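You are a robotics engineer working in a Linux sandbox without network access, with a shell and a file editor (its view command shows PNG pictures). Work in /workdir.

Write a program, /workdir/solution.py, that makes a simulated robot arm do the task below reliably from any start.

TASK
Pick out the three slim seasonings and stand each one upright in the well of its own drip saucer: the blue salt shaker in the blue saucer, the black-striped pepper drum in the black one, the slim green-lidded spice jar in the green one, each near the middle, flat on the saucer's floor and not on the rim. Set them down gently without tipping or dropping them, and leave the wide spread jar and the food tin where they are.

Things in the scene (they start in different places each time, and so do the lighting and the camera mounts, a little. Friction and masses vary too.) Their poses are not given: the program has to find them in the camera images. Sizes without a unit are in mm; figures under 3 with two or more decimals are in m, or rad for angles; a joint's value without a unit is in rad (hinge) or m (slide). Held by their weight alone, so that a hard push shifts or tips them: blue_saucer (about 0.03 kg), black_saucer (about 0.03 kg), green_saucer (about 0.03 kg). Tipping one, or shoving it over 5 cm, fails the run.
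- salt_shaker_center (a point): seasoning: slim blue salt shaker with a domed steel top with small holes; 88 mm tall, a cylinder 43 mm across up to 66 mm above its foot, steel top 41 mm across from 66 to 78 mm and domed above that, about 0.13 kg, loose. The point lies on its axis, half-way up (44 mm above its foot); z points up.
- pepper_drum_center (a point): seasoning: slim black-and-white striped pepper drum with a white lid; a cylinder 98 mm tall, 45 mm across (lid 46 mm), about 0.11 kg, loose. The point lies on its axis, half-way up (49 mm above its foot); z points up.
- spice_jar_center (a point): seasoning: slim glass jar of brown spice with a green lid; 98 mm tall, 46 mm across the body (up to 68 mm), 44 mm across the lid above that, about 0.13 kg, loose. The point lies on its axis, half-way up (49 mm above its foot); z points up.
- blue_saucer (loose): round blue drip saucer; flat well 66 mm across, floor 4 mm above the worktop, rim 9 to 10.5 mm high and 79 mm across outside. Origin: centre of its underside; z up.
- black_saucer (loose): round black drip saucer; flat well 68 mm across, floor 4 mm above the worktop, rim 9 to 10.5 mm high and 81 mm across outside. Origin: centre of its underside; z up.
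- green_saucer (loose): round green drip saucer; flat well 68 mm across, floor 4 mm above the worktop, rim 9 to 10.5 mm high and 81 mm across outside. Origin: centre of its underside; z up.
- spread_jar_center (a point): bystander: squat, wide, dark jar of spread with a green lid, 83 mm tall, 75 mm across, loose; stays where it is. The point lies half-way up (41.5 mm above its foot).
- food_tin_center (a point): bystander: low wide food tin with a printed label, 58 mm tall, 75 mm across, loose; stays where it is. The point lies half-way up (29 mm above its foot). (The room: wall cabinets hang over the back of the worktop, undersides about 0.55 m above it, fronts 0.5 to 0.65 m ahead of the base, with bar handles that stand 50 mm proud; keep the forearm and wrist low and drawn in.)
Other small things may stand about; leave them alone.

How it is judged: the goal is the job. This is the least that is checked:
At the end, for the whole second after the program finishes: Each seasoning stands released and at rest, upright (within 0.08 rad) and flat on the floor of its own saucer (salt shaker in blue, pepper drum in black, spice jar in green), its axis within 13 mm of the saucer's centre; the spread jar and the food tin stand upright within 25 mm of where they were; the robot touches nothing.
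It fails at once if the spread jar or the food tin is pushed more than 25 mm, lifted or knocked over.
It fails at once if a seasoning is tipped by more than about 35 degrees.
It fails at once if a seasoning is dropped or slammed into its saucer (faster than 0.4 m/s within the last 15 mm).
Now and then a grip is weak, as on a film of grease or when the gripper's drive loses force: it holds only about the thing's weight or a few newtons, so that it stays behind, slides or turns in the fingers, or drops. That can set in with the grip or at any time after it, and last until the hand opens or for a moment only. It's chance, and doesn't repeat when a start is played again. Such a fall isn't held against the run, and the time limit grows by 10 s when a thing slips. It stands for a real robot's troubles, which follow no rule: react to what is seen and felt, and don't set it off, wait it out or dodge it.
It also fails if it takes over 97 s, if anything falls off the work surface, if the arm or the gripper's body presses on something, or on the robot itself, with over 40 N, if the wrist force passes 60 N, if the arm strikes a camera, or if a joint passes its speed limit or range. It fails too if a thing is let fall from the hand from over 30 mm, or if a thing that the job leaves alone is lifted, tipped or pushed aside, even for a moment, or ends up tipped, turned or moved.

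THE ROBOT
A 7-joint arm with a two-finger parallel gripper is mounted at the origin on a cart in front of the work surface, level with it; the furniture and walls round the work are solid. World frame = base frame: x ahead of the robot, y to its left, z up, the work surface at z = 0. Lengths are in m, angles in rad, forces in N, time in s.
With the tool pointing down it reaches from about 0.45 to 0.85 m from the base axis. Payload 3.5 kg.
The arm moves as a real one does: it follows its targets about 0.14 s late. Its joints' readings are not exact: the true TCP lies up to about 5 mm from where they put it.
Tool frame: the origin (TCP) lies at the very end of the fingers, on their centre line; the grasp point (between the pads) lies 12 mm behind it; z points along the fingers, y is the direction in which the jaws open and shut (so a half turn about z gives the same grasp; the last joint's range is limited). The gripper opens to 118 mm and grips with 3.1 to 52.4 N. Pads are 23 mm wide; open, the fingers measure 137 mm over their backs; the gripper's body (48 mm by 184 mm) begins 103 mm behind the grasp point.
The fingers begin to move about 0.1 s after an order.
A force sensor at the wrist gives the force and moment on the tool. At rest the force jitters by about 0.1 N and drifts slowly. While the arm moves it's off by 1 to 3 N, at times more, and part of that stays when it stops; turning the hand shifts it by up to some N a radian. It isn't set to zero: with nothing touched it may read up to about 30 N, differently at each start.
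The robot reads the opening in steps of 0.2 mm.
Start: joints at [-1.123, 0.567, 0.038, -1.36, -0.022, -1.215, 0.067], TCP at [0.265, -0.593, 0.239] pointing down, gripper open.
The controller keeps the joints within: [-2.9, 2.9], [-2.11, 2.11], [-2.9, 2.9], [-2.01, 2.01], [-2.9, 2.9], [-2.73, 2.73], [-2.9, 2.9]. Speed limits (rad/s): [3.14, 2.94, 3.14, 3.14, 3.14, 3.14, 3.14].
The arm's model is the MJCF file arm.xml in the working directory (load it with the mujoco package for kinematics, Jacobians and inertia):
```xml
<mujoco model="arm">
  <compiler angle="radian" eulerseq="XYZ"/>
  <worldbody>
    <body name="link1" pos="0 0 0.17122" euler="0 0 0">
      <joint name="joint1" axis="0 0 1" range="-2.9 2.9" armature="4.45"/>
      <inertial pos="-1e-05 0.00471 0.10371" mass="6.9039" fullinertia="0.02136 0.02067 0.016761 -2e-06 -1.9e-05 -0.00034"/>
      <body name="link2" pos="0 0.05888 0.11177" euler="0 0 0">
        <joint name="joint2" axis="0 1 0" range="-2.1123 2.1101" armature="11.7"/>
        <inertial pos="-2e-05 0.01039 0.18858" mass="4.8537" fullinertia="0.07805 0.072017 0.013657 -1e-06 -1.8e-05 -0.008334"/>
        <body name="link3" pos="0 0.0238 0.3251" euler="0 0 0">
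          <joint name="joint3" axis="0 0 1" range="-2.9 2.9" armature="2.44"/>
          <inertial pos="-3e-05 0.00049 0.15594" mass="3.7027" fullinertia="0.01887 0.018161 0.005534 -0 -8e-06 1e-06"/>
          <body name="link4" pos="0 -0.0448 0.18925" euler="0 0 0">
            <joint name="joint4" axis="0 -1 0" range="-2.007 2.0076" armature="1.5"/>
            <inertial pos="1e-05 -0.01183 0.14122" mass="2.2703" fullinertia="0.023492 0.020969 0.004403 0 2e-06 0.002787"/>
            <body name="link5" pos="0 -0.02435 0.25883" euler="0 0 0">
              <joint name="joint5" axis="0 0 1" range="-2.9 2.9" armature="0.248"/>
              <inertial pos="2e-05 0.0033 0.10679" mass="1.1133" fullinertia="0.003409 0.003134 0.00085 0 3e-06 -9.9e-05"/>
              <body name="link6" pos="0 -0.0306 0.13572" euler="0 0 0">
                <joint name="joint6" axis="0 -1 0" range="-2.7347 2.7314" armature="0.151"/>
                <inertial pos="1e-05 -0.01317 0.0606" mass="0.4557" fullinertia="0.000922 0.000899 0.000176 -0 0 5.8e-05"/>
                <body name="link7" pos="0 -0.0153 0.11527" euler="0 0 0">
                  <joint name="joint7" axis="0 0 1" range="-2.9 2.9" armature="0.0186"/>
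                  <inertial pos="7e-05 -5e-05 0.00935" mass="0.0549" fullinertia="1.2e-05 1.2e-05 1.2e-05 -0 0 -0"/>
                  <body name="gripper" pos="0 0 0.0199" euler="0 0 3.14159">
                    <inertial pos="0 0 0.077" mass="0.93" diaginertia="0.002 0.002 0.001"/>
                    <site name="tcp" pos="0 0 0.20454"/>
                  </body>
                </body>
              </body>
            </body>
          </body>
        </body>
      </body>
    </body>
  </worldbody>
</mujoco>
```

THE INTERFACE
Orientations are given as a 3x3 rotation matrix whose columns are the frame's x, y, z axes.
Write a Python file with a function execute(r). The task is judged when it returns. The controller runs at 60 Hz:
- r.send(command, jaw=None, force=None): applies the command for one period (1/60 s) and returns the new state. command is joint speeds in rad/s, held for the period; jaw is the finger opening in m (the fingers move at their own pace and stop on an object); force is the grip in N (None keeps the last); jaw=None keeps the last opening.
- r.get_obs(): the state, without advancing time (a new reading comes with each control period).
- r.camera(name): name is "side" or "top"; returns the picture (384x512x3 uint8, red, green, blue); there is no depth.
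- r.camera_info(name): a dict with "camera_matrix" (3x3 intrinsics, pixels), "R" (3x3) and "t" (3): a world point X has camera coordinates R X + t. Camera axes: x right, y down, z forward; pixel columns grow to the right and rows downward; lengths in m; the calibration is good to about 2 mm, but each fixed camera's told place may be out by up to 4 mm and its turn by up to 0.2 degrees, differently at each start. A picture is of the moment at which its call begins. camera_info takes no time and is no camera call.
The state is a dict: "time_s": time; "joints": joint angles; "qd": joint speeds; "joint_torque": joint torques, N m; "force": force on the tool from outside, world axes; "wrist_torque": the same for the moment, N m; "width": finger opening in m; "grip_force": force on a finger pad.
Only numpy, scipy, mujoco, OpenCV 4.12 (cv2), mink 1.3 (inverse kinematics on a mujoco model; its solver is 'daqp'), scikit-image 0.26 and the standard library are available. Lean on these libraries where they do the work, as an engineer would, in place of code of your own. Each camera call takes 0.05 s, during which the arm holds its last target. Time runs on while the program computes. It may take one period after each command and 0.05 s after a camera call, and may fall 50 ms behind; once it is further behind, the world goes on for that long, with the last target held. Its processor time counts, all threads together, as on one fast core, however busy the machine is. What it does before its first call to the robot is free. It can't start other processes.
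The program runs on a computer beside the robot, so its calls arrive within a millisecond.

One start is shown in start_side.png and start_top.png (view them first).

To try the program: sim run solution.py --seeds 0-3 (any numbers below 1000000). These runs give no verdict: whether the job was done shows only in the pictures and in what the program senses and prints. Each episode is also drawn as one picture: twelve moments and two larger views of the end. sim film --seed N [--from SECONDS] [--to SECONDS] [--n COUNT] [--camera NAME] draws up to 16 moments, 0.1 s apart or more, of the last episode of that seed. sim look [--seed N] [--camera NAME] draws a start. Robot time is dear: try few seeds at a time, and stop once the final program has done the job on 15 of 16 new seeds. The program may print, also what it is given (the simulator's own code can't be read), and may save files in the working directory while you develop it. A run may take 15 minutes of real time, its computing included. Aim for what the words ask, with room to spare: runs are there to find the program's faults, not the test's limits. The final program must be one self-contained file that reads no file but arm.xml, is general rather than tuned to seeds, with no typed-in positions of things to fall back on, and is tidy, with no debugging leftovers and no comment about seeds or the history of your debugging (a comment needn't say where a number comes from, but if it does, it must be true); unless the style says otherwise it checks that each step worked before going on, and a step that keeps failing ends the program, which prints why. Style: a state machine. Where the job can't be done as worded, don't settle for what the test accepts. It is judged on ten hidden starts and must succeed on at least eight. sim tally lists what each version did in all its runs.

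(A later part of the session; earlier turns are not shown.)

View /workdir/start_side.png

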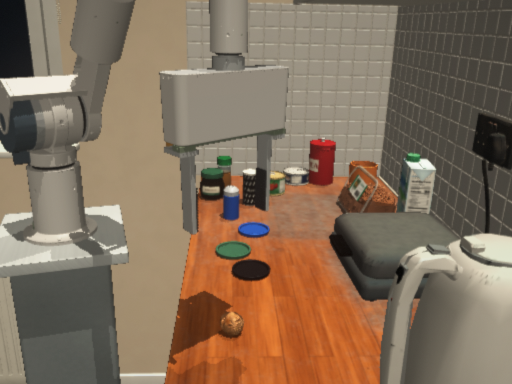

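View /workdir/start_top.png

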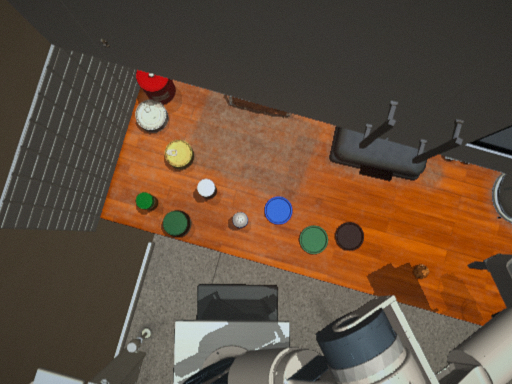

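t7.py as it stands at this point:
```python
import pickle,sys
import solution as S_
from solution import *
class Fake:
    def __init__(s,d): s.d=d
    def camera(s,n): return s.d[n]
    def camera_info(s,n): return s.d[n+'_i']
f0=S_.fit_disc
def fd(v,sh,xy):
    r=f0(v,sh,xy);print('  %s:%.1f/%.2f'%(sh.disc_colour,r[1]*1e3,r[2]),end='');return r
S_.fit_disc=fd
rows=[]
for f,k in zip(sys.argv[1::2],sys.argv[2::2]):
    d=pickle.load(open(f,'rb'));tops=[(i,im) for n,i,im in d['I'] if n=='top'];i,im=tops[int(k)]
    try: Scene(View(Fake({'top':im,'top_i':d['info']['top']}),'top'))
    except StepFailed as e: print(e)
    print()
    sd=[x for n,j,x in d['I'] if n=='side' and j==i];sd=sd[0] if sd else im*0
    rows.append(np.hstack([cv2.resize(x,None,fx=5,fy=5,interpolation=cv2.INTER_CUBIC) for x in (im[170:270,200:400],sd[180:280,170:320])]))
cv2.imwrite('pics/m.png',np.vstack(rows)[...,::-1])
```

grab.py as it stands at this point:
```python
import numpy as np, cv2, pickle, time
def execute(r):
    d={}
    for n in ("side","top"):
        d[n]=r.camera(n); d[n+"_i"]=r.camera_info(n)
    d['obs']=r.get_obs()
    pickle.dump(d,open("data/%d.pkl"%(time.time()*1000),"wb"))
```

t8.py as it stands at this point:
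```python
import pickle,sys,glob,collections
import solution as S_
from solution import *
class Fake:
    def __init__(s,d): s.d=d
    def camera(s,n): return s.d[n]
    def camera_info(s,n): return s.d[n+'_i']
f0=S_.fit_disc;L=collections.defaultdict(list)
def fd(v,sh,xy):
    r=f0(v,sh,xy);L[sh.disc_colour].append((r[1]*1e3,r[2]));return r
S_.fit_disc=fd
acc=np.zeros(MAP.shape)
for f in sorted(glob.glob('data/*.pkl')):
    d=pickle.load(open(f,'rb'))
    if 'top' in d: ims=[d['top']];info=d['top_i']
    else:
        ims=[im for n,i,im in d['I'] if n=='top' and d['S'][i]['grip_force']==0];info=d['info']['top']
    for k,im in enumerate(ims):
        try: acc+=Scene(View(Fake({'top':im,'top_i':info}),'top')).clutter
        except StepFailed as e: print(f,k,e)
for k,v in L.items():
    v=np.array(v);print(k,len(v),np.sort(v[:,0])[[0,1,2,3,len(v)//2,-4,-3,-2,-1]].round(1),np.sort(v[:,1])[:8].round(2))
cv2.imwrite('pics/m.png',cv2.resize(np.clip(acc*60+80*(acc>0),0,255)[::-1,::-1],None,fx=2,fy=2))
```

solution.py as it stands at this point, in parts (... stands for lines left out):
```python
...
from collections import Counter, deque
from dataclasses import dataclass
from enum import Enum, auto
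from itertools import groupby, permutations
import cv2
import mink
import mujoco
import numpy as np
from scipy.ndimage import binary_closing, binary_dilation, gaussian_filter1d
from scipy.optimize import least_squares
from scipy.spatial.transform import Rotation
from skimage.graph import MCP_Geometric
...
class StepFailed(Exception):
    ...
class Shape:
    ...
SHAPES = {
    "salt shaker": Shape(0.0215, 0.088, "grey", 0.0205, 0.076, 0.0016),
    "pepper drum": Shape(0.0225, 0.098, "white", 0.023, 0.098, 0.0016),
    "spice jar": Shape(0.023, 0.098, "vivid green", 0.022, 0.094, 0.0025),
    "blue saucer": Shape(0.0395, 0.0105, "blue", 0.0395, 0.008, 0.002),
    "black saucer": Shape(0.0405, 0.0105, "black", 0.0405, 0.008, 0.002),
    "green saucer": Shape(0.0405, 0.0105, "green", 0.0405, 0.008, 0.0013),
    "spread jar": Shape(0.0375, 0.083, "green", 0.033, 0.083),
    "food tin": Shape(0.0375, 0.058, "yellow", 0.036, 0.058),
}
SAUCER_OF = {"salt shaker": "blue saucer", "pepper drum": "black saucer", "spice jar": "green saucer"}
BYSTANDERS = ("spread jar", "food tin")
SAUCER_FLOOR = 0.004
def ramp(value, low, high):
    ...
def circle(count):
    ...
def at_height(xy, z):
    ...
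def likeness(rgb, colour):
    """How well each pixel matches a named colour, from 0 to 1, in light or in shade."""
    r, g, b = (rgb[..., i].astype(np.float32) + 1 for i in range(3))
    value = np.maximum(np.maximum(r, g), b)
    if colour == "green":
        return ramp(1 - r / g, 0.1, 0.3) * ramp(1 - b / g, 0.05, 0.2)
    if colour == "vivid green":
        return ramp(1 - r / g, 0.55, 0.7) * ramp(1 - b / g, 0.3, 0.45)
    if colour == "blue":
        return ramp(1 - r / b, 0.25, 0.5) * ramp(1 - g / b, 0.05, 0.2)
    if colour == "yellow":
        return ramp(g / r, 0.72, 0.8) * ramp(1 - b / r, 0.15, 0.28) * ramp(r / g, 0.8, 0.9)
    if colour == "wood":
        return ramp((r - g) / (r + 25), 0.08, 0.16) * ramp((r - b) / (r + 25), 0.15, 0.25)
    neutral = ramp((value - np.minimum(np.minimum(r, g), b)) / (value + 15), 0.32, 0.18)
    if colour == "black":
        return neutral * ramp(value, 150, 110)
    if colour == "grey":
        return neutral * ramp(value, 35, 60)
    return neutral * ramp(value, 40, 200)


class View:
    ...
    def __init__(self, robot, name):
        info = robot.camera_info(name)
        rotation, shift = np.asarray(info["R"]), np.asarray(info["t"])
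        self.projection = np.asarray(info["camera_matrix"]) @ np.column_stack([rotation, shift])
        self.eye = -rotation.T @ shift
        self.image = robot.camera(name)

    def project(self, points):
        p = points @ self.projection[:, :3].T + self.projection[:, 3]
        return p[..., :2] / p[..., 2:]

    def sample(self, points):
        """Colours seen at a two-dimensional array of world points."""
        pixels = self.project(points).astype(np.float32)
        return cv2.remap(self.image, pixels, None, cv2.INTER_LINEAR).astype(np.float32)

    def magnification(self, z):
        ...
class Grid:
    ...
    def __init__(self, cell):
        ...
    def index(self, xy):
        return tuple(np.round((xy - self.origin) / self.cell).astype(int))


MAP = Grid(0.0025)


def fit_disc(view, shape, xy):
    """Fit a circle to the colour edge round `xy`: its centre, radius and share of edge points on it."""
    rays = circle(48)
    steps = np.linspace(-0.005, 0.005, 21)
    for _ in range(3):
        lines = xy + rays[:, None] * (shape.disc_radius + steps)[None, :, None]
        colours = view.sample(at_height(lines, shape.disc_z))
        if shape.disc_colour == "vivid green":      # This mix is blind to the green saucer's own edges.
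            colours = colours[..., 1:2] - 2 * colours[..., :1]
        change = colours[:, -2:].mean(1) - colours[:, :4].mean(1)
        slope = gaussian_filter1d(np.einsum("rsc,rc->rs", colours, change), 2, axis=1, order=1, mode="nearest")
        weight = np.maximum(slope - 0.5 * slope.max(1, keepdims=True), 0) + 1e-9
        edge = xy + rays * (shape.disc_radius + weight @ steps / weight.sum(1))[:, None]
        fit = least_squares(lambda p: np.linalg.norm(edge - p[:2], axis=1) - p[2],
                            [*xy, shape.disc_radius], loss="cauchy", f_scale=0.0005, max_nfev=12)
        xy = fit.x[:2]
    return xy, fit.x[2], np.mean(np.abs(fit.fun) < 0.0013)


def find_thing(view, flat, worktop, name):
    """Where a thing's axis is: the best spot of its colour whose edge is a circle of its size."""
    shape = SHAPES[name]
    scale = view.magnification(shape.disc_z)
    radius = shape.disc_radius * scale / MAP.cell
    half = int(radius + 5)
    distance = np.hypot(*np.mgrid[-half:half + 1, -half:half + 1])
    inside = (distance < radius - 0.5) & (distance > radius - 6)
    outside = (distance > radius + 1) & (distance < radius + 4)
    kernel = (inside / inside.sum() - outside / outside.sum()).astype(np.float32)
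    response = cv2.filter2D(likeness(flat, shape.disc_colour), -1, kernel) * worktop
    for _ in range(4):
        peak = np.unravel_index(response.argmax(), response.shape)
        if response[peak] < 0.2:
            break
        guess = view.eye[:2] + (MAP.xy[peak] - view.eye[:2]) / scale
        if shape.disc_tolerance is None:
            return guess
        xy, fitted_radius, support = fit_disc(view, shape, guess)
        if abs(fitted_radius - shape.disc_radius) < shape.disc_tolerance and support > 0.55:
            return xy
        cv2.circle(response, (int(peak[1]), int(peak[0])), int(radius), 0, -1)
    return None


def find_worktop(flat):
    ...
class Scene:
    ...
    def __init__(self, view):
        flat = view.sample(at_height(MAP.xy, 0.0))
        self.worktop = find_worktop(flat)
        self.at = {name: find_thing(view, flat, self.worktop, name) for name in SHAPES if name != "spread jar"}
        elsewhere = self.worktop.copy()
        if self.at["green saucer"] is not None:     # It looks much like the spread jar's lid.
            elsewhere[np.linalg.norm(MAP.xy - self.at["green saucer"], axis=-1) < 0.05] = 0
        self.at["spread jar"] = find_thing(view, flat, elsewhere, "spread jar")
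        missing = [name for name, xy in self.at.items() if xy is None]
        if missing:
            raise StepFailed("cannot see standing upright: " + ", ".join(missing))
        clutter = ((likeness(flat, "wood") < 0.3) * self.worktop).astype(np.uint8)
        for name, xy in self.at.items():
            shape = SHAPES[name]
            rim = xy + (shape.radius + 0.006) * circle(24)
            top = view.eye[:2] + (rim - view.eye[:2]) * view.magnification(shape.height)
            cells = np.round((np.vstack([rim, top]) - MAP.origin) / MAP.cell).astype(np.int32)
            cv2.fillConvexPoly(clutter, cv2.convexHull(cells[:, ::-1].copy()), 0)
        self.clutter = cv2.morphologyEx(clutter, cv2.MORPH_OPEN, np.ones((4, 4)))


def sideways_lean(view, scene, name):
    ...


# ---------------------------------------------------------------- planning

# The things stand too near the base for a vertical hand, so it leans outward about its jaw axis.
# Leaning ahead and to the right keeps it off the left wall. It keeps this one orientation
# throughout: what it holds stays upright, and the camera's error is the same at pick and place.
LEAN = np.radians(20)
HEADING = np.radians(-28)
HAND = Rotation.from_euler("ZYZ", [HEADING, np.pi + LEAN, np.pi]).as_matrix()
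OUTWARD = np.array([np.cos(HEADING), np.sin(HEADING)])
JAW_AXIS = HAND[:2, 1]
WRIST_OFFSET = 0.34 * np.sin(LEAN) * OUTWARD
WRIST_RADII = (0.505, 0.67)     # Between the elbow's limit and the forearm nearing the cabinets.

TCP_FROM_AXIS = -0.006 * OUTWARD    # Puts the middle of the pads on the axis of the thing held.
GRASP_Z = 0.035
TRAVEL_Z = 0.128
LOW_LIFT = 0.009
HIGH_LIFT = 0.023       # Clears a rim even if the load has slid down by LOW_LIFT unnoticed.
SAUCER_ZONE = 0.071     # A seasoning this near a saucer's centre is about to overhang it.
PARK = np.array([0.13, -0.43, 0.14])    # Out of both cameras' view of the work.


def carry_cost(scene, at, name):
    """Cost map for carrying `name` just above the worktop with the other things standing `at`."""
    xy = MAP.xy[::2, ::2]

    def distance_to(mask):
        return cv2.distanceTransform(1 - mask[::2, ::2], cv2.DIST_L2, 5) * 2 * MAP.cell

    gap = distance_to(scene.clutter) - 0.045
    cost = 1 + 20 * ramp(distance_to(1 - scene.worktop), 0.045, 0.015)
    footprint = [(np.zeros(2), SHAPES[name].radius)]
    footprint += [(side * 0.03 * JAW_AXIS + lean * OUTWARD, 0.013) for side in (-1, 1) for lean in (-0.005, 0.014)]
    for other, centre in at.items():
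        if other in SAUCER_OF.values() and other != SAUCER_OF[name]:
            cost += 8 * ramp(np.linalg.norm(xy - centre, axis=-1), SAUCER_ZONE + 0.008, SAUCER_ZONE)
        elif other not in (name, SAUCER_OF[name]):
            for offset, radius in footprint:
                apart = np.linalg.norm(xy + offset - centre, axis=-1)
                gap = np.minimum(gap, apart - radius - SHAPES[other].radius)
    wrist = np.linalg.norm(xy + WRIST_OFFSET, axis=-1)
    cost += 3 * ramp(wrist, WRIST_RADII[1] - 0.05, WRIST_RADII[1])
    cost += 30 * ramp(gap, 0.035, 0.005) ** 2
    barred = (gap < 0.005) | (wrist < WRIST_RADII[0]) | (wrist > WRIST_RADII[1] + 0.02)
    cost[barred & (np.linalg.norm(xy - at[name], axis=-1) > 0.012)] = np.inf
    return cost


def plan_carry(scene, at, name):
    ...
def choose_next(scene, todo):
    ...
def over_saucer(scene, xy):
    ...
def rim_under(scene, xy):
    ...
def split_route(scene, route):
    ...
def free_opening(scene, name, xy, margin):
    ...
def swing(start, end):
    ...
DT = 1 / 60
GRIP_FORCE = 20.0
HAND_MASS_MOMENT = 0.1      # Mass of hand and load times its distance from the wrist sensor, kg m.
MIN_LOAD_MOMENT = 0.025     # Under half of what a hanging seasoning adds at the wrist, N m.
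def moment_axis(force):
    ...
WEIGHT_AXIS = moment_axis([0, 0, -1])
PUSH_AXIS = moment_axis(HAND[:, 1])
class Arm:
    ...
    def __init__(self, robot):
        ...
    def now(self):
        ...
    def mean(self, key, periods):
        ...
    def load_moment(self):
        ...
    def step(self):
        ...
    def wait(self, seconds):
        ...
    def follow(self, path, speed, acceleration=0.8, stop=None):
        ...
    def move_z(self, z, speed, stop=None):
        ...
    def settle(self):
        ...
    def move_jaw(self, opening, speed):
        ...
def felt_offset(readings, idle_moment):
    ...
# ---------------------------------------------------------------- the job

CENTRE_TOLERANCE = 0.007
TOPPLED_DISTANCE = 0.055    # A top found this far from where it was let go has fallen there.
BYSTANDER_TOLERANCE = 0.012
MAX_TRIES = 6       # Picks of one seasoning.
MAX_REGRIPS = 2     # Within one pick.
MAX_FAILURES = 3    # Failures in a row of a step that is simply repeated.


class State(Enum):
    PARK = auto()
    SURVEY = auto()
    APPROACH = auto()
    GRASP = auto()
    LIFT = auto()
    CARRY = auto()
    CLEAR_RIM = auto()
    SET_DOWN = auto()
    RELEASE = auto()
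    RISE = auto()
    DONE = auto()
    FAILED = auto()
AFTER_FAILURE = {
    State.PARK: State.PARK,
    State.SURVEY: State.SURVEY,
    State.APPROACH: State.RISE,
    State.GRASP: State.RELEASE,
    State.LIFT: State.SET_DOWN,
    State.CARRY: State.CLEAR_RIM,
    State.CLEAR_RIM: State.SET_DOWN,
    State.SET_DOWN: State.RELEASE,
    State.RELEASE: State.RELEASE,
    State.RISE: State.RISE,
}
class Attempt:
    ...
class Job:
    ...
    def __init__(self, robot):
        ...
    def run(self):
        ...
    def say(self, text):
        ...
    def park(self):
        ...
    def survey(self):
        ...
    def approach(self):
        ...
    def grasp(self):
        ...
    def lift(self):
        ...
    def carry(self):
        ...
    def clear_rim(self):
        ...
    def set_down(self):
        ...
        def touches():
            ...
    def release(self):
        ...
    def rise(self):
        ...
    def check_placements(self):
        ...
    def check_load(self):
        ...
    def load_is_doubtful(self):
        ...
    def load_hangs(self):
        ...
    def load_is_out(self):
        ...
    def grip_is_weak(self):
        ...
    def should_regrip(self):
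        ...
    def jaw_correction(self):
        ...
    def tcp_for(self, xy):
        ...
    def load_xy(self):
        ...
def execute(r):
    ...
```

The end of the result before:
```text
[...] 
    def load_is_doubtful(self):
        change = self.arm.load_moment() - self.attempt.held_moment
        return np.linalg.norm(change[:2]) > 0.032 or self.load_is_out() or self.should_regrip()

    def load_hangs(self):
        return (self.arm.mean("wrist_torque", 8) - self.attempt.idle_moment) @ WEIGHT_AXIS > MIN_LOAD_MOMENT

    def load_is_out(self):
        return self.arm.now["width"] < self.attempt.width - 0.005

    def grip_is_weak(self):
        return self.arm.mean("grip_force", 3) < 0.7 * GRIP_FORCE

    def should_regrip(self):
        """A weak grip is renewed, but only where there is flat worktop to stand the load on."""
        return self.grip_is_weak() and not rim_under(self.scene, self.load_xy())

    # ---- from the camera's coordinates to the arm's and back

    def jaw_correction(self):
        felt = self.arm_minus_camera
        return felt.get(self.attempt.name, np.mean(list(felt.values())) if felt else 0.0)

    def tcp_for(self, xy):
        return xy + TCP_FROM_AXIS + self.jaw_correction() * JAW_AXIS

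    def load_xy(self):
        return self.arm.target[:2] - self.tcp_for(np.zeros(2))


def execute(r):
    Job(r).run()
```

```bash
cd /workdir; cat > t10.py <<'E'
import pickle,copy
from solution import *
class Fake:
    def __init__(s,d): s.d=d
    def camera(s,n): return s.d[n]
    def camera_info(s,n): return s.d[n+'_i']
np.set_printoptions(precision=1,suppress=True,linewidth=220)
SC=[Scene(View(Fake(pickle.load(open(f'data/s{i}.pkl','rb'))),'top')) for i in range(16)]
J=list(SAUCER_OF)+['spread jar'];SA=list(SAUCER_OF.values())
P=np.array([sorted([s.at[n] for n in J+SA],key=lambda p:-p[1])+[s.at['food tin']] for s in SC]);lo,hi=P.min(0),P.max(0);print(lo.T*1e3,hi.T*1e3,sep='\n')
rng=np.random.default_rng(0);G=[];bad=0
for k in range(120):
    s=copy.copy(SC[0]);p=rng.uniform(lo-.004,hi+.004);s.at=dict(zip([*rng.permutation(J),*rng.permutation(SA),'food tin'],p));todo=list(SAUCER_OF);g=1;w=1;Ln=0
    try:
      while todo:
        n,rt=choose_next(s,todo);todo.remove(n);w=min(w,np.linalg.norm(rt+WRIST_OFFSET+TCP_FROM_AXIS,axis=1).min());Ln+=np.linalg.norm(np.diff(rt,axis=0),axis=1).sum()
        for o in J+['food tin']:
            if o!=n:
                for off,r in [(0,.023)]+[(sd*.03*JAW_AXIS+l*OUTWARD,.013) for sd in(-1,1) for l in(-.005,.014)]:
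                    g=min(g,np.linalg.norm(rt+off-s.at[o],axis=1).min()-r-SHAPES[o].radius)
        s.at[n]=s.at[SAUCER_OF[n]]
      G.append((g,w,Ln))
    except StepFailed: bad+=1
G=np.sort(np.array(G),0)*1e3;print(bad,G[:10].T,G[60],G[-1])
E
python t10.py
cat > inj2.py <<'E'

FAULTS={}
_sd=Job.set_down;_done=set()
def _sd2(self):
    n=self.attempt.name
    if n not in _done and len(_done)<2:
        _done.add(n);print('   INJECT offset');self.arm.follow([self.arm.target+np.r_[0.017*OUTWARD*(-1)**len(_done),0]],.05)
    return _sd(self)
Job.set_down=_sd2
E
cat solution.py log.py inj.py inj2.py > devC.py; sim run devC.py --seeds 3-4 | grep -v ' W ' | cut -c1-200
```

```text
[[ 475.5  411.1  492.6  417.2  444.4  359.2  377.7  599.3]
 [ 230.1  134.2   63.2  -23.6 -138.1 -217.4 -347.   141.4]]
[[ 495.5  430.3  515.3  441.5  464.3  382.4  392.2  622.8]
 [ 251.3  157.4   79.8   -1.9 -115.  -203.3 -326.   158.6]]
0 [[   6.7    6.7    9.    10.2   10.6   11.7   11.8   12.    12.3   12.8]
 [ 500.9  500.9  500.9  500.9  500.9  500.9  500.9  500.9  500.9  500.9]
 [ 938.8  964.8  974.   975.   985.1  986.4  988.3  996.7 1000.6 1002.8]] [  26.6  507.4 1183.8] [  36.7  539.3 1539.4]
seed 3: ran (78.07 s, 1.82 s of it while the program computed)
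  peaks (forces smoothed over 0.04 s; joint_speed as a share of its limit): {'wrist_N': 14.17, 'joint_speed': 0.31}
  printed:
       felt pepper drum -1.3 legs [(0.009, 8), (0.023, 16)]
       INJECT offset
       contact z 8.7 False
     16.1 s  the pepper drum leans
       lid [-4.7  0.5] lean [ 0.11 -0.04]
       felt pepper drum -1.3 legs [(0.023, 2)]
       contact z 0.1 False
     28.9 s  the pepper drum is 3.2 mm from the middle of its saucer
       lid [-2.4 -2. ] lean [0. 0.]
       felt salt shaker -2.2 legs [(0.009, 55), (0.023, 16)]
       INJECT offset
       contact z 8.9 False
     45.1 s  the salt shaker leans
       lid [ 8.2 -0.4] lean [-0.13  0.04]
       felt salt shaker -2.2 legs [(0.023, 2)]
       contact z 0.1 False
     57.3 s  the salt shaker is 2.5 mm from the middle of its saucer
       lid [2.3 1.1] lean [0. 0.]
       felt spice jar -2.4 legs [(0.009, 117), (0.023, 14)]
       contact z 4.5 True
     76.7 s  the spice jar is 4.5 mm from the middle of its saucer
       lid [ 4.2 -1.8] lean [0. 0.]
     76.7 s  all three seasonings stand in their saucers
    data/run218358075.pkl
seed 4: ran (75.09 s, 1.52 s of it while the program computed)
  peaks (forces smoothed over 0.04 s; joint_speed as a share of its limit): {'wrist_N': 14.72, 'joint_speed': 0.31}
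  printed:
       felt pepper drum 1.2 legs [(0.009, 56), (0.023, 13)]
       INJECT offset
       contact z 9.1 False
     17.9 s  the pepper drum leans
       lid [-3.5  1.2] lean [ 0.11 -0.04]
       felt salt shaker -0.0 legs [(0.009, 39), (0.023, 16)]
       INJECT offset
       contact z 8.5 False
     34.2 s  the salt shaker leans
       lid [ 7. -0.] lean [-0.11  0.03]
       felt salt shaker -0.0 legs [(0.023, 3)]
       contact z 0.0 False
     46.5 s  the salt shaker is 3.4 mm from the middle of its saucer
       lid [ 3.4 -0.2] lean [0. 0.]
       felt pepper drum 1.2 legs [(0.023, 2)]
       contact z 2.4 False
     58.3 s  the pepper drum is 6.5 mm from the middle of its saucer
       lid [-5.8 -3.1] lean [0. 0.]
       felt spice jar 0.4 legs [(0.009, 42), (0.023, 15)]
       contact z 4.4 True
     73.7 s  the spice jar is 1.2 mm from the middle of its saucer
       lid [-0.2 -1.2] lean [0. 0.]
     73.7 s  all three seasonings stand in their saucers
    data/run218370249.pkl
seed 3 drawn, picture: /workdir/pics/film_33_3.png
seed 4 drawn, picture: /workdir/pics/film_33_4.png
2 run
```

```bash
cd /workdir; python - <<'E'
s=open('solution.py').read()
def rep(a,b):
    global s
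    assert s.count(a)==1,a
    s=s.replace(a,b)
rep("cost += 30 * ramp(gap, 0.035, 0.005) ** 2\n","cost += 30 * ramp(gap, 0.035, 0.005) ** 2 + 300 * ramp(gap, 0.02, 0.005) ** 2\n")
rep("""    def project(self, points):
        p = points @ self.projection[:, :3].T + self.projection[:, 3]
        return p[..., :2] / p[..., 2:]

""","")
rep("""        pixels = self.project(points).astype(np.float32)
""","""        rays = points @ self.projection[:, :3].T + self.projection[:, 3]
        pixels = (rays[..., :2] / rays[..., 2:]).astype(np.float32)
""")
rep("# Failures in a row of a step that is simply repeated.","# Failed steps in a row.")
rep("    return neutral * ramp(value, 40, 200)","    return neutral * ramp(value, 40, 200)       # White.")
open('solution.py','w').write(s)
E
python t10.py | tail -3
```

View /workdir/pics/film_33_4.png

```text
0 [[   6.7    6.7    9.    10.2   10.6   11.7   11.8   12.    12.3   12.8]
 [ 500.9  500.9  500.9  500.9  500.9  500.9  500.9  500.9  500.9  500.9]
 [ 938.8  964.8  974.   975.   984.2  986.4  988.3  996.7 1000.6 1002.8]] [  26.6  507.4 1183.8] [  36.7  539.3 1539.4]
```

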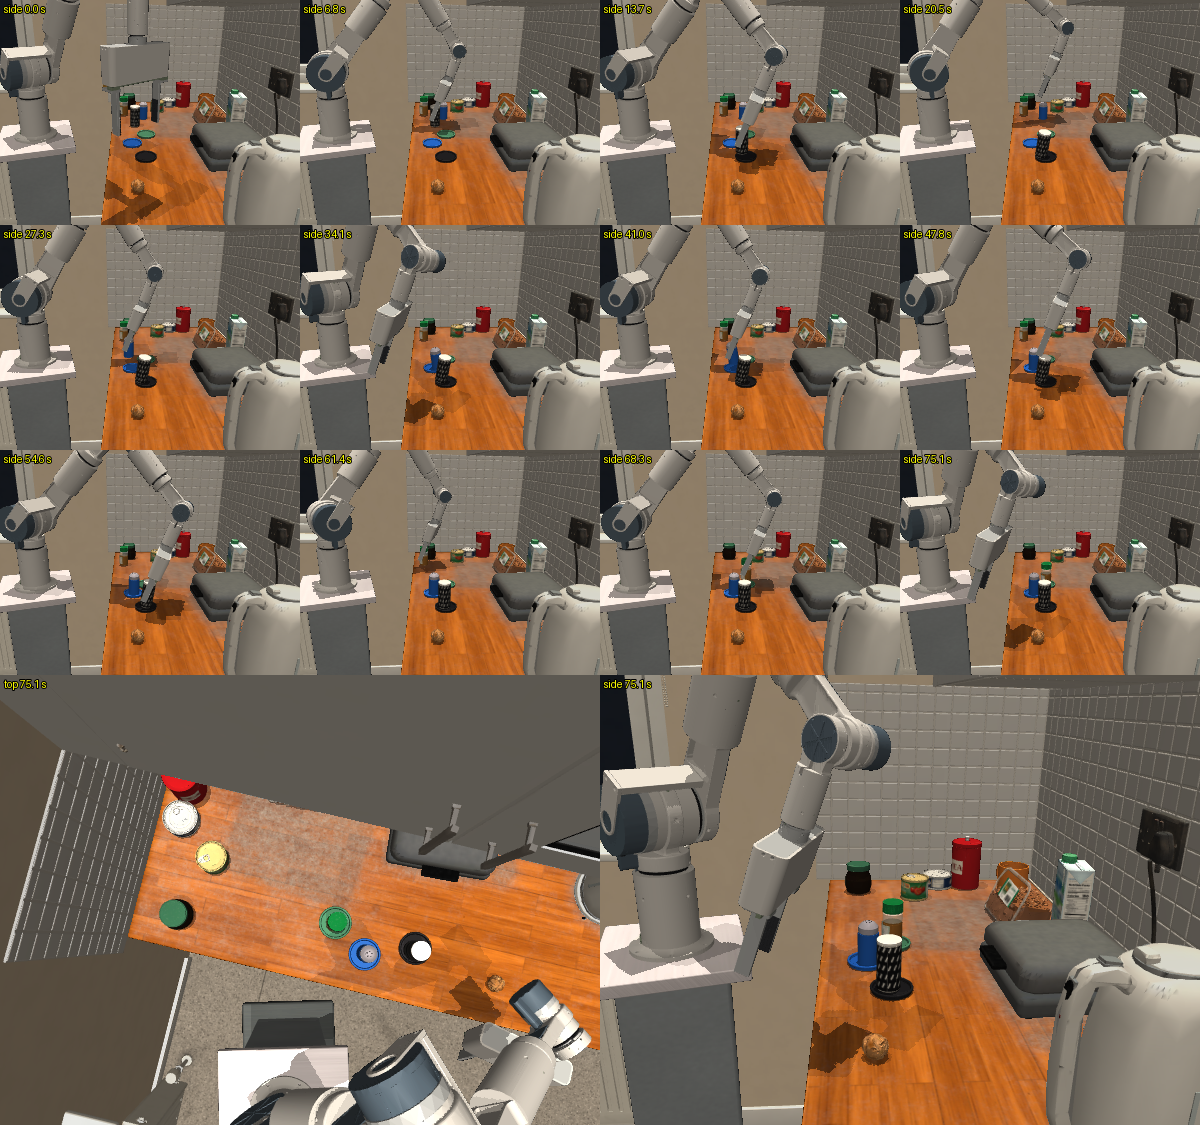

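```bash
cd /workdir; python - <<'E'
s=open('t10.py').read()
s=s.replace("                    g=min(g,","                    dd=np.linalg.norm(rt+off-s.at[o],axis=1)-r-SHAPES[o].radius\n                    if dd.min()<.0115: print(k,n,o,'other',s.at[o]*1e3,'at',rt[dd.argmin()]*1e3,dd.argmin(),len(rt),round(dd.min()*1e3,1))\n                    g=min(g,")
open('t10.py','w').write(s)
E
python t10.py
```

```text
[[ 475.5  411.1  492.6  417.2  444.4  359.2  377.7  599.3]
 [ 230.1  134.2   63.2  -23.6 -138.1 -217.4 -347.   141.4]]
[[ 495.5  430.3  515.3  441.5  464.3  382.4  392.2  622.8]
 [ 251.3  157.4   79.8   -1.9 -115.  -203.3 -326.   158.6]]
32 pepper drum spread jar other [492.1  75.7] at [405.  55.] 19 74 10.2
32 spice jar spread jar other [492.1  75.7] at [405.  55.] 38 76 10.2
45 salt shaker spread jar other [488.7  75.6] at [405.  55.] 20 114 6.7
45 spice jar spread jar other [488.7  75.6] at [405.  55.] 38 79 6.7
63 spice jar spread jar other [488.6  81.1] at [405.  60.] 19 112 6.7
63 salt shaker spread jar other [488.6  81.1] at [405.  60.] 35 76 6.7
69 pepper drum spread jar other [473.7 230.2] at [422.7 154.3] 0 104 10.6
81 pepper drum spread jar other [491.   75.9] at [405.  55.] 18 73 9.0
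81 salt shaker spread jar other [491.   75.9] at [405.  55.] 40 78 9.0
0 [[   6.7    6.7    9.    10.2   10.6   11.7   11.8   12.    12.3   12.8]
 [ 500.9  500.9  500.9  500.9  500.9  500.9  500.9  500.9  500.9  500.9]
 [ 938.8  964.8  974.   975.   984.2  986.4  988.3  996.7 1000.6 1002.8]] [  26.6  507.4 1183.8] [  36.7  539.3 1539.4]
```

```bash
cd /workdir; sed -i 's/LEAN = np.radians(20)/LEAN = np.radians(22)/; s/WRIST_RADII = (0.505, 0.67) /WRIST_RADII = (0.507, 0.68) /; s/TRAVEL_Z = 0.128/TRAVEL_Z = 0.127/' solution.py; python t10.py | tail -4; cp solution.py lib.py; sed -i 's/CARRY_LIFT/HIGH_LIFT/g' t3.py; python t3.py | tr ' ' '\n' | grep / | awk -F/ 'BEGIN{a=999}{if($1<a)a=$1; if($2>b)b=$2; if($4>c)c=$4}END{print "min cabinet",a,"max q4",b,"ik err",c}'
```

```text
69 pepper drum spread jar other [473.7 230.2] at [422.7 154.3] 0 104 10.6
0 [[ 10.6  11.8  12.   12.6  12.8  13.6  13.8  15.8  16.   16.1]
 [502.2 502.2 502.2 502.2 502.2 502.2 502.2 502.2 502.2 502.3]
 [943.8 944.2 948.5 951.6 952.4 964.2 966.6 975.6 976.3 985.5]] [  26.8  510.7 1166.4] [  38.5  546.6 1541. ]
min cabinet 69 max q4 1.97 ik err 0.1
```

```bash
cd /workdir; sim run solution.py --seeds 100-107 | cut -c1-170
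```

```text
seed 100: ran (52.7 s, 1.32 s of it while the program computed)
  peaks (forces smoothed over 0.04 s; joint_speed as a share of its limit): {'wrist_N': 22.1, 'joint_speed': 0.31}
  printed:
     15.5 s  the spice jar is 3.4 mm from the middle of its saucer
     31.9 s  the salt shaker is 2.5 mm from the middle of its saucer
     51.0 s  SURVEY failed: cannot see standing upright: black saucer
     51.2 s  SURVEY failed: cannot see standing upright: black saucer
     51.4 s  SURVEY failed: cannot see standing upright: black saucer
     51.4 s  giving up
seed 101: ran (61.58 s, 1.23 s of it while the program computed)
  peaks (forces smoothed over 0.04 s; joint_speed as a share of its limit): {'wrist_N': 5.96, 'joint_speed': 0.31}
  printed:
     17.8 s  the pepper drum is 2.1 mm from the middle of its saucer
     23.8 s  LIFT failed: the grip on the salt shaker is weak
     45.1 s  the salt shaker is 2.6 mm from the middle of its saucer
     60.3 s  the spice jar is 2.2 mm from the middle of its saucer
     60.3 s  all three seasonings stand in their saucers
seed 102: ran (52.63 s, 1.07 s of it while the program computed)
  peaks (forces smoothed over 0.04 s; joint_speed as a share of its limit): {'wrist_N': 6.12, 'joint_speed': 0.31}
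  printed:
     18.3 s  the spice jar is 2.1 mm from the middle of its saucer
     34.5 s  the pepper drum is 2.0 mm from the middle of its saucer
     51.3 s  the salt shaker is 2.8 mm from the middle of its saucer
     51.3 s  all three seasonings stand in their saucers
seed 103: ran (54.24 s, 1.09 s of it while the program computed)
  peaks (forces smoothed over 0.04 s; joint_speed as a share of its limit): {'wrist_N': 6.02, 'joint_speed': 0.31}
  printed:
     18.2 s  the pepper drum is 1.6 mm from the middle of its saucer
     34.2 s  the spice jar is 1.4 mm from the middle of its saucer
     52.9 s  the salt shaker is 3.3 mm from the middle of its saucer
     52.9 s  all three seasonings stand in their saucers
seed 104: ran (50.87 s, 0.9 s of it while the program computed)
  peaks (forces smoothed over 0.04 s; joint_speed as a share of its limit): {'wrist_N': 6.92, 'joint_speed': 0.31}
  printed:
     16.0 s  the salt shaker is 2.4 mm from the middle of its saucer
     31.0 s  the spice jar is 2.3 mm from the middle of its saucer
     49.6 s  the pepper drum is 3.9 mm from the middle of its saucer
     49.6 s  all three seasonings stand in their saucers
seed 105: ran (53.38 s, 0.87 s of it while the program computed)
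  peaks (forces smoothed over 0.04 s; joint_speed as a share of its limit): {'wrist_N': 6.04, 'joint_speed': 0.31}
  printed:
     19.4 s  the spice jar is 1.0 mm from the middle of its saucer
     24.3 s  the grip on the salt shaker is weak, gripping again
     35.0 s  the salt shaker is 1.9 mm from the middle of its saucer
     52.1 s  the pepper drum is 1.3 mm from the middle of its saucer
     52.1 s  all three seasonings stand in their saucers
seed 106: ran (52.28 s, 0.95 s of it while the program computed)
  peaks (forces smoothed over 0.04 s; joint_speed as a share of its limit): {'wrist_N': 6.27, 'joint_speed': 0.31}
  printed:
     15.5 s  the spice jar is 1.8 mm from the middle of its saucer
     32.6 s  the pepper drum is 2.6 mm from the middle of its saucer
     51.0 s  the salt shaker is 3.1 mm from the middle of its saucer
     51.0 s  all three seasonings stand in their saucers
seed 107: ran (52.26 s, 0.94 s of it while the program computed)
  peaks (forces smoothed over 0.04 s; joint_speed as a share of its limit): {'wrist_N': 5.65, 'joint_speed': 0.31}
  printed:
     18.1 s  the pepper drum is 2.0 mm from the middle of its saucer
     33.8 s  the salt shaker is 2.3 mm from the middle of its saucer
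     51.0 s  the spice jar is 3.2 mm from the middle of its saucer
     51.0 s  all three seasonings stand in their saucers
seed 100 drawn, picture: /workdir/pics/film_41_100.png
seed 101 drawn, picture: /workdir/pics/film_41_101.png
seed 102 drawn, picture: /workdir/pics/film_41_102.png
seed 103 drawn, picture: /workdir/pics/film_41_103.png
seed 104 drawn, picture: /workdir/pics/film_41_104.png
seed 105 drawn, picture: /workdir/pics/film_41_105.png
seed 106 drawn, picture: /workdir/pics/film_41_106.png
seed 107 drawn, picture: /workdir/pics/film_41_107.png
8 run
```

View /workdir/pics/film_41_100.png

```bash
cd /workdir; cat solution.py log.py > dev.py; sim run dev.py --seeds 100 | grep -v ' W ' | cut -c1-170 | tee out.txt; python t7.py $(grep -o 'data/run.*pkl' out.txt) -1
```

View /workdir/pics/m.png

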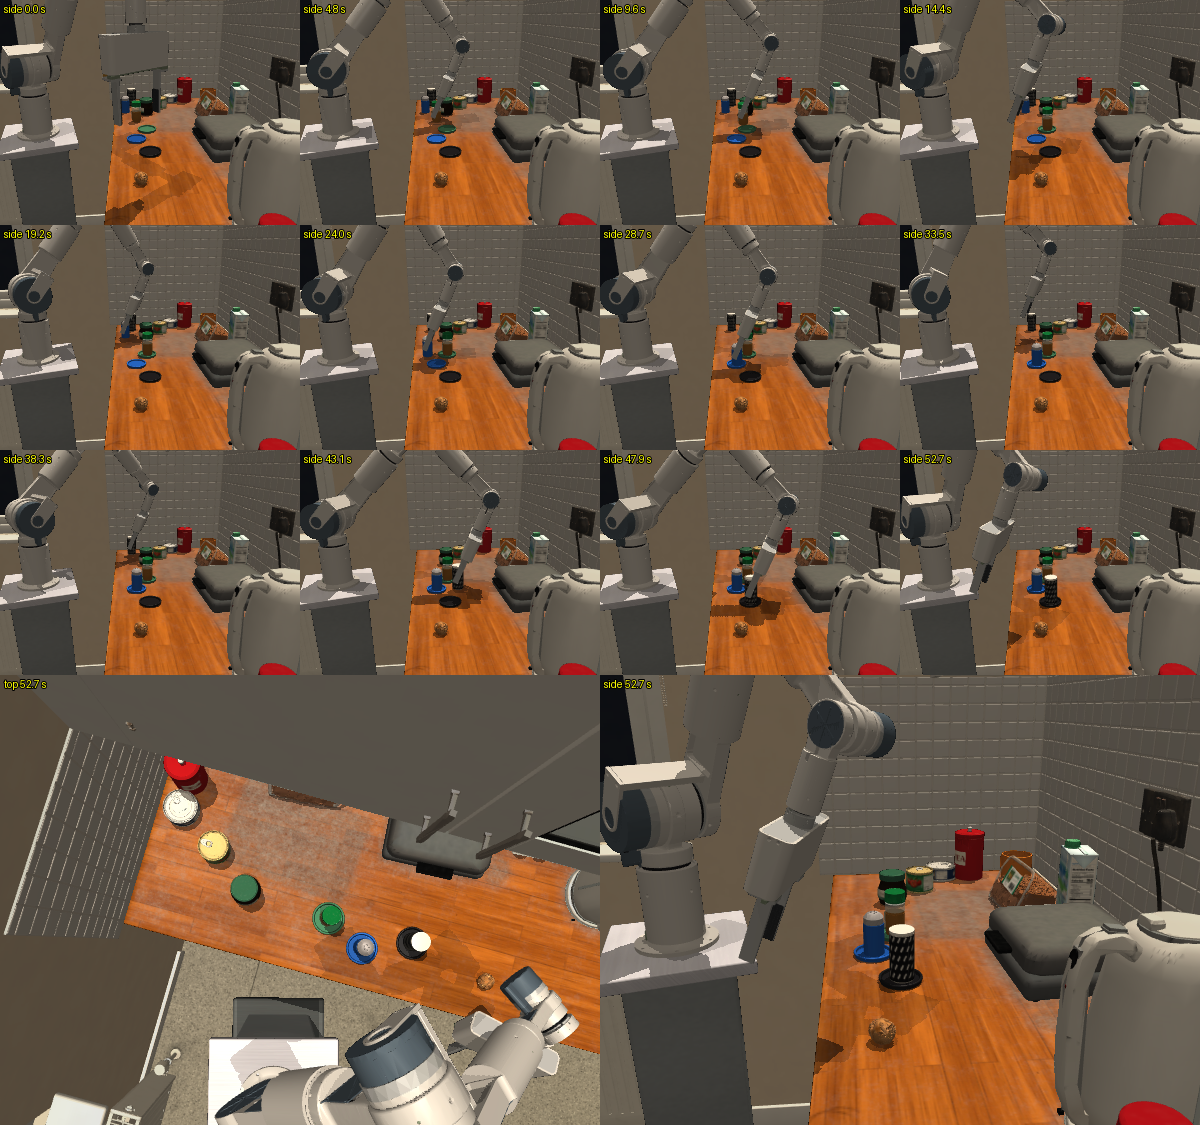

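```text
seed 100: ran (52.21 s, 1.06 s of it while the program computed)
  peaks (forces smoothed over 0.04 s; joint_speed as a share of its limit): {'wrist_N': 6.42, 'joint_speed': 0.31}
  printed:
       felt spice jar -4.1 legs [(0.009, 9), (0.023, 16)]
       contact z 4.3 True
     15.6 s  the spice jar is 2.0 mm from the middle of its saucer
       felt salt shaker -5.1 legs [(0.009, 56), (0.023, 16)]
       contact z 4.4 True
     31.4 s  the salt shaker is 2.6 mm from the middle of its saucer
       felt pepper drum -5.2 legs [(0.009, 113), (0.023, 14)]
       contact z 4.5 True
     50.5 s  SURVEY failed: cannot see standing upright: black saucer
     50.7 s  SURVEY failed: cannot see standing upright: black saucer
     50.8 s  SURVEY failed: cannot see standing upright: black saucer
     50.8 s  giving up
    data/run218953165.pkl
seed 100 drawn, picture: /workdir/pics/film_42_100.png
1 run
  grey:20.2/1.00  white:23.7/1.00  vivid green:22.0/0.90  blue:39.8/1.00  black:39.9/0.50  black:40.3/0.46  black:40.0/0.42  black:39.9/0.52  green:40.2/0.92cannot see standing upright: black saucer
```

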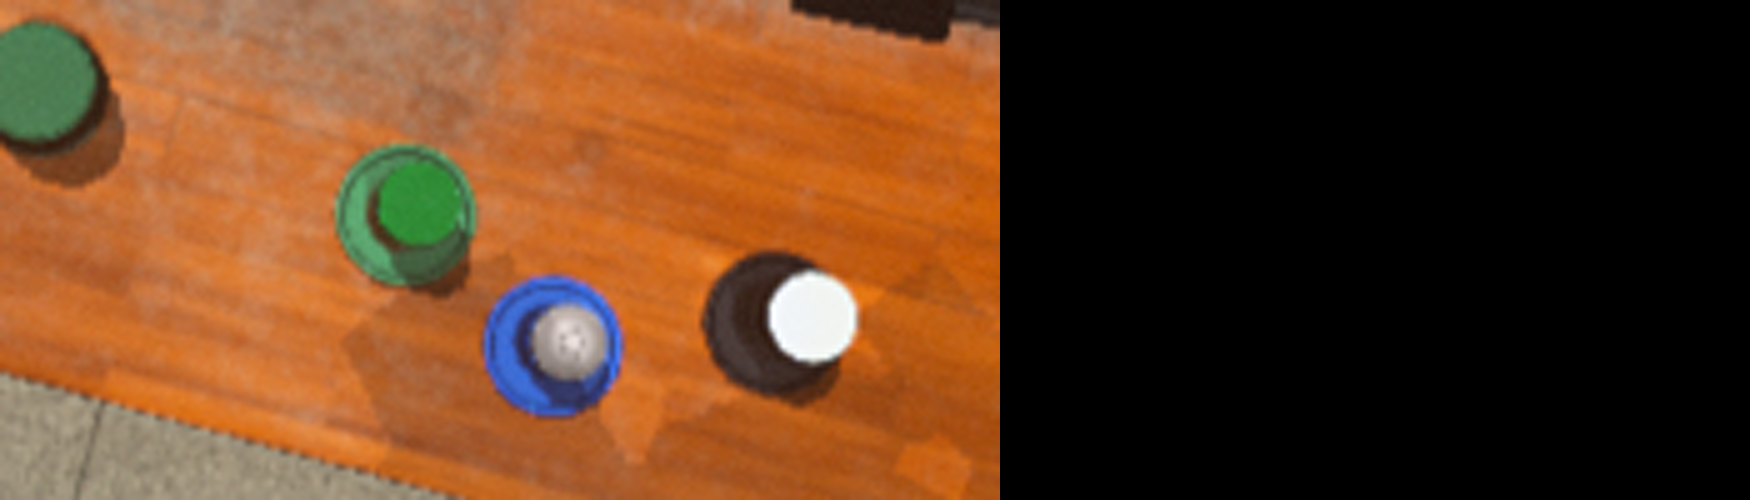

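```bash
cd /workdir; python - <<'E'
s=open('solution.py').read()
def rep(a,b):
    global s
    assert s.count(a)==1,a
    s=s.replace(a,b)
rep('''    neutral = ramp((value - np.minimum(np.minimum(r, g), b)) / (value + 15), 0.32, 0.18)
    if colour == "black":
        return neutral * ramp(value, 150, 110)
''','''    chroma = value - np.minimum(np.minimum(r, g), b)
    if colour == "black":
        return ramp(chroma / (value + 25), 0.44, 0.28) * ramp(value, 150, 110)
    neutral = ramp(chroma / (value + 15), 0.32, 0.18)
''')
rep('''def fit_disc(view, shape, xy):
    """Fit a circle to the colour edge round `xy`: its centre, radius and share of edge points on it."""
    rays = circle(48)
''','''def silhouette(view, name, xy, margin):
    """The outline, with a margin, of the worktop that a standing thing hides from the top camera."""
    shape = SHAPES[name]
    foot = xy + (shape.radius + margin) * circle(24)
    top = view.eye[:2] + (foot - view.eye[:2]) * view.magnification(shape.height)
    return cv2.convexHull(np.vstack([foot, top]).astype(np.float32))[:, 0]


def fit_disc(view, shape, xy, hidden):
    """Fit a circle to the unhidden colour edge round `xy`: centre, radius, share of edge points on it."""
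    rays = np.array([ray for ray in circle(48) if all(
        cv2.pointPolygonTest(outline, tuple(xy + shape.disc_radius * ray), False) < 0 for outline in hidden)])
    if len(rays) < 18:
        return xy, 0.0, 0.0
''')
rep("def find_thing(view, flat, worktop, name):","def find_thing(view, flat, worktop, name, hidden=()):")
rep("fit_disc(view, shape, guess)","fit_disc(view, shape, guess, hidden)")
rep('''        self.at = {name: find_thing(view, flat, self.worktop, name) for name in SHAPES if name != "spread jar"}
''','''        self.at = {name: find_thing(view, flat, self.worktop, name) for name in SAUCER_OF}
        hidden = [silhouette(view, name, xy, 0.006) for name, xy in self.at.items() if xy is not None]
        for name in (*SAUCER_OF.values(), "food tin"):
            self.at[name] = find_thing(view, flat, self.worktop, name, hidden)
''')
rep('''            shape = SHAPES[name]
            rim = xy + (shape.radius + 0.006) * circle(24)
            top = view.eye[:2] + (rim - view.eye[:2]) * view.magnification(shape.height)
            cells = np.round((np.vstack([rim, top]) - MAP.origin) / MAP.cell).astype(np.int32)
            cv2.fillConvexPoly(clutter, cv2.convexHull(cells[:, ::-1].copy()), 0)
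''','''            cells = np.round((silhouette(view, name, xy, 0.006) - MAP.origin) / MAP.cell).astype(np.int32)
            cv2.fillConvexPoly(clutter, cells[:, ::-1].copy(), 0)
''')
rep('''def silhouette(view, name, xy, margin):
    """The outline, with a margin,''','''def silhouette(view, name, xy):
    """The outline, with a margin,''')
rep("(shape.radius + margin) * circle(24)","(shape.radius + 0.006) * circle(24)")
s=s.replace("silhouette(view, name, xy, 0.006)","silhouette(view, name, xy)")
open('solution.py','w').write(s)
E
sim run grab.py --seeds 20-49 >/dev/null
cat > t8.py <<'E'
import pickle,sys,glob,collections
import solution as S_
from solution import *
from multiprocessing import Pool
class Fake:
    def __init__(s,d): s.d=d
    def camera(s,n): return s.d[n]
    def camera_info(s,n): return s.d[n+'_i']
f0=S_.fit_disc;L=[]
def fd(v,sh,xy,h):
    r=f0(v,sh,xy,h);L.append((sh.disc_colour,r[1]*1e3,r[2]));return r
S_.fit_disc=fd
def job(f):
    d=pickle.load(open(f,'rb'));out=[];base=[]
    if 'top' in d: ims=[d['top']];info=d['top_i']
    else: ims=[im for n,i,im in d['I'] if n=='top' and d['S'][i]['grip_force']==0][1:];info=d['info']['top']
    if '217752058' in f or '217755774' in f: return [],[]
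    for k,im in enumerate(ims):
        L.clear();ref=None
        for g in [(1,1,1),(1.07,1,.92),(.92,1,1.07),(.7,.7,.7),(1.2,1.2,1.2)]:
            try:
                s=Scene(View(Fake({'top':np.clip(im*np.array(g),0,255).astype('uint8'),'top_i':info}),'top'))
                if ref is None: ref=s;base+=L
                for n in s.at:
                    e=np.linalg.norm(s.at[n]-ref.at[n])*1e3
                    if e>(6 if n in BYSTANDERS else 1.5): out.append((f,k,g,n,round(e,1)))
                c=s.clutter[MAP.index(np.array([.36,0]))[0]:MAP.index(np.array([.54,0]))[0],MAP.index(np.array([0,-.36]))[1]:MAP.index(np.array([0,.28]))[1]].sum()
                if c: out.append((f,k,g,'clutter',c))
            except StepFailed as e: out.append((f,k,g,str(e)))
    return out,base
if __name__=='__main__':
    R=Pool(4).map(job,sorted(glob.glob('data/*.pkl')),1)
    for o,b in R:
        for x in o: print(*x)
    B=[x for o,b in R for x in b]
    for k in set(x[0] for x in B):
        v=np.array([x[1:] for x in B if x[0]==k]);print(k,len(v),np.sort(v[:,0])[[0,1,2,len(v)//2,-3,-2,-1]].round(1),np.sort(v[:,1])[:8].round(2))
E
OMP_NUM_THREADS=1 python t8.py
```

```text
data/1799219019142.pkl 0 (1.07, 1, 0.92) black saucer 107.2
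data/1799219019220.pkl 0 (0.92, 1, 1.07) food tin 318.9
data/run218358075.pkl 1 (1.2, 1.2, 1.2) pepper drum 260.6
data/run218953165.pkl 2 (0.7, 0.7, 0.7) black saucer 218.5
data/run218953165.pkl 3 (0.7, 0.7, 0.7) black saucer 218.4
data/run218953165.pkl 4 (0.7, 0.7, 0.7) black saucer 218.2
data/s15.pkl 0 (0.92, 1, 1.07) food tin 166.7
grey 106 [20.  20.  20.  20.4 20.8 20.8 21.2] [0.81 0.81 0.81 0.81 0.81 0.81 0.81 0.81]
black 106 [39.9 40.  40.  40.4 40.9 41.  41.3] [0.83 0.88 0.92 0.92 0.92 0.94 0.94 0.96]
vivid green 106 [21.8 21.9 21.9 22.2 23.2 23.3 23.3] [0.71 0.77 0.77 0.77 0.79 0.81 0.81 0.81]
green 107 [37.9 40.  40.1 40.4 40.8 40.8 41. ] [0.85 0.9  0.9  0.91 0.92 0.92 0.92 0.92]
blue 106 [39.3 39.4 39.4 39.7 39.9 39.9 39.9] [0.92 0.97 0.98 0.98 0.98 0.98 0.98 0.98]
white 106 [23.2 23.2 23.3 23.6 23.8 23.8 23.8] [0.98 1.   1.   1.   1.   1.   1.   1.  ]
```

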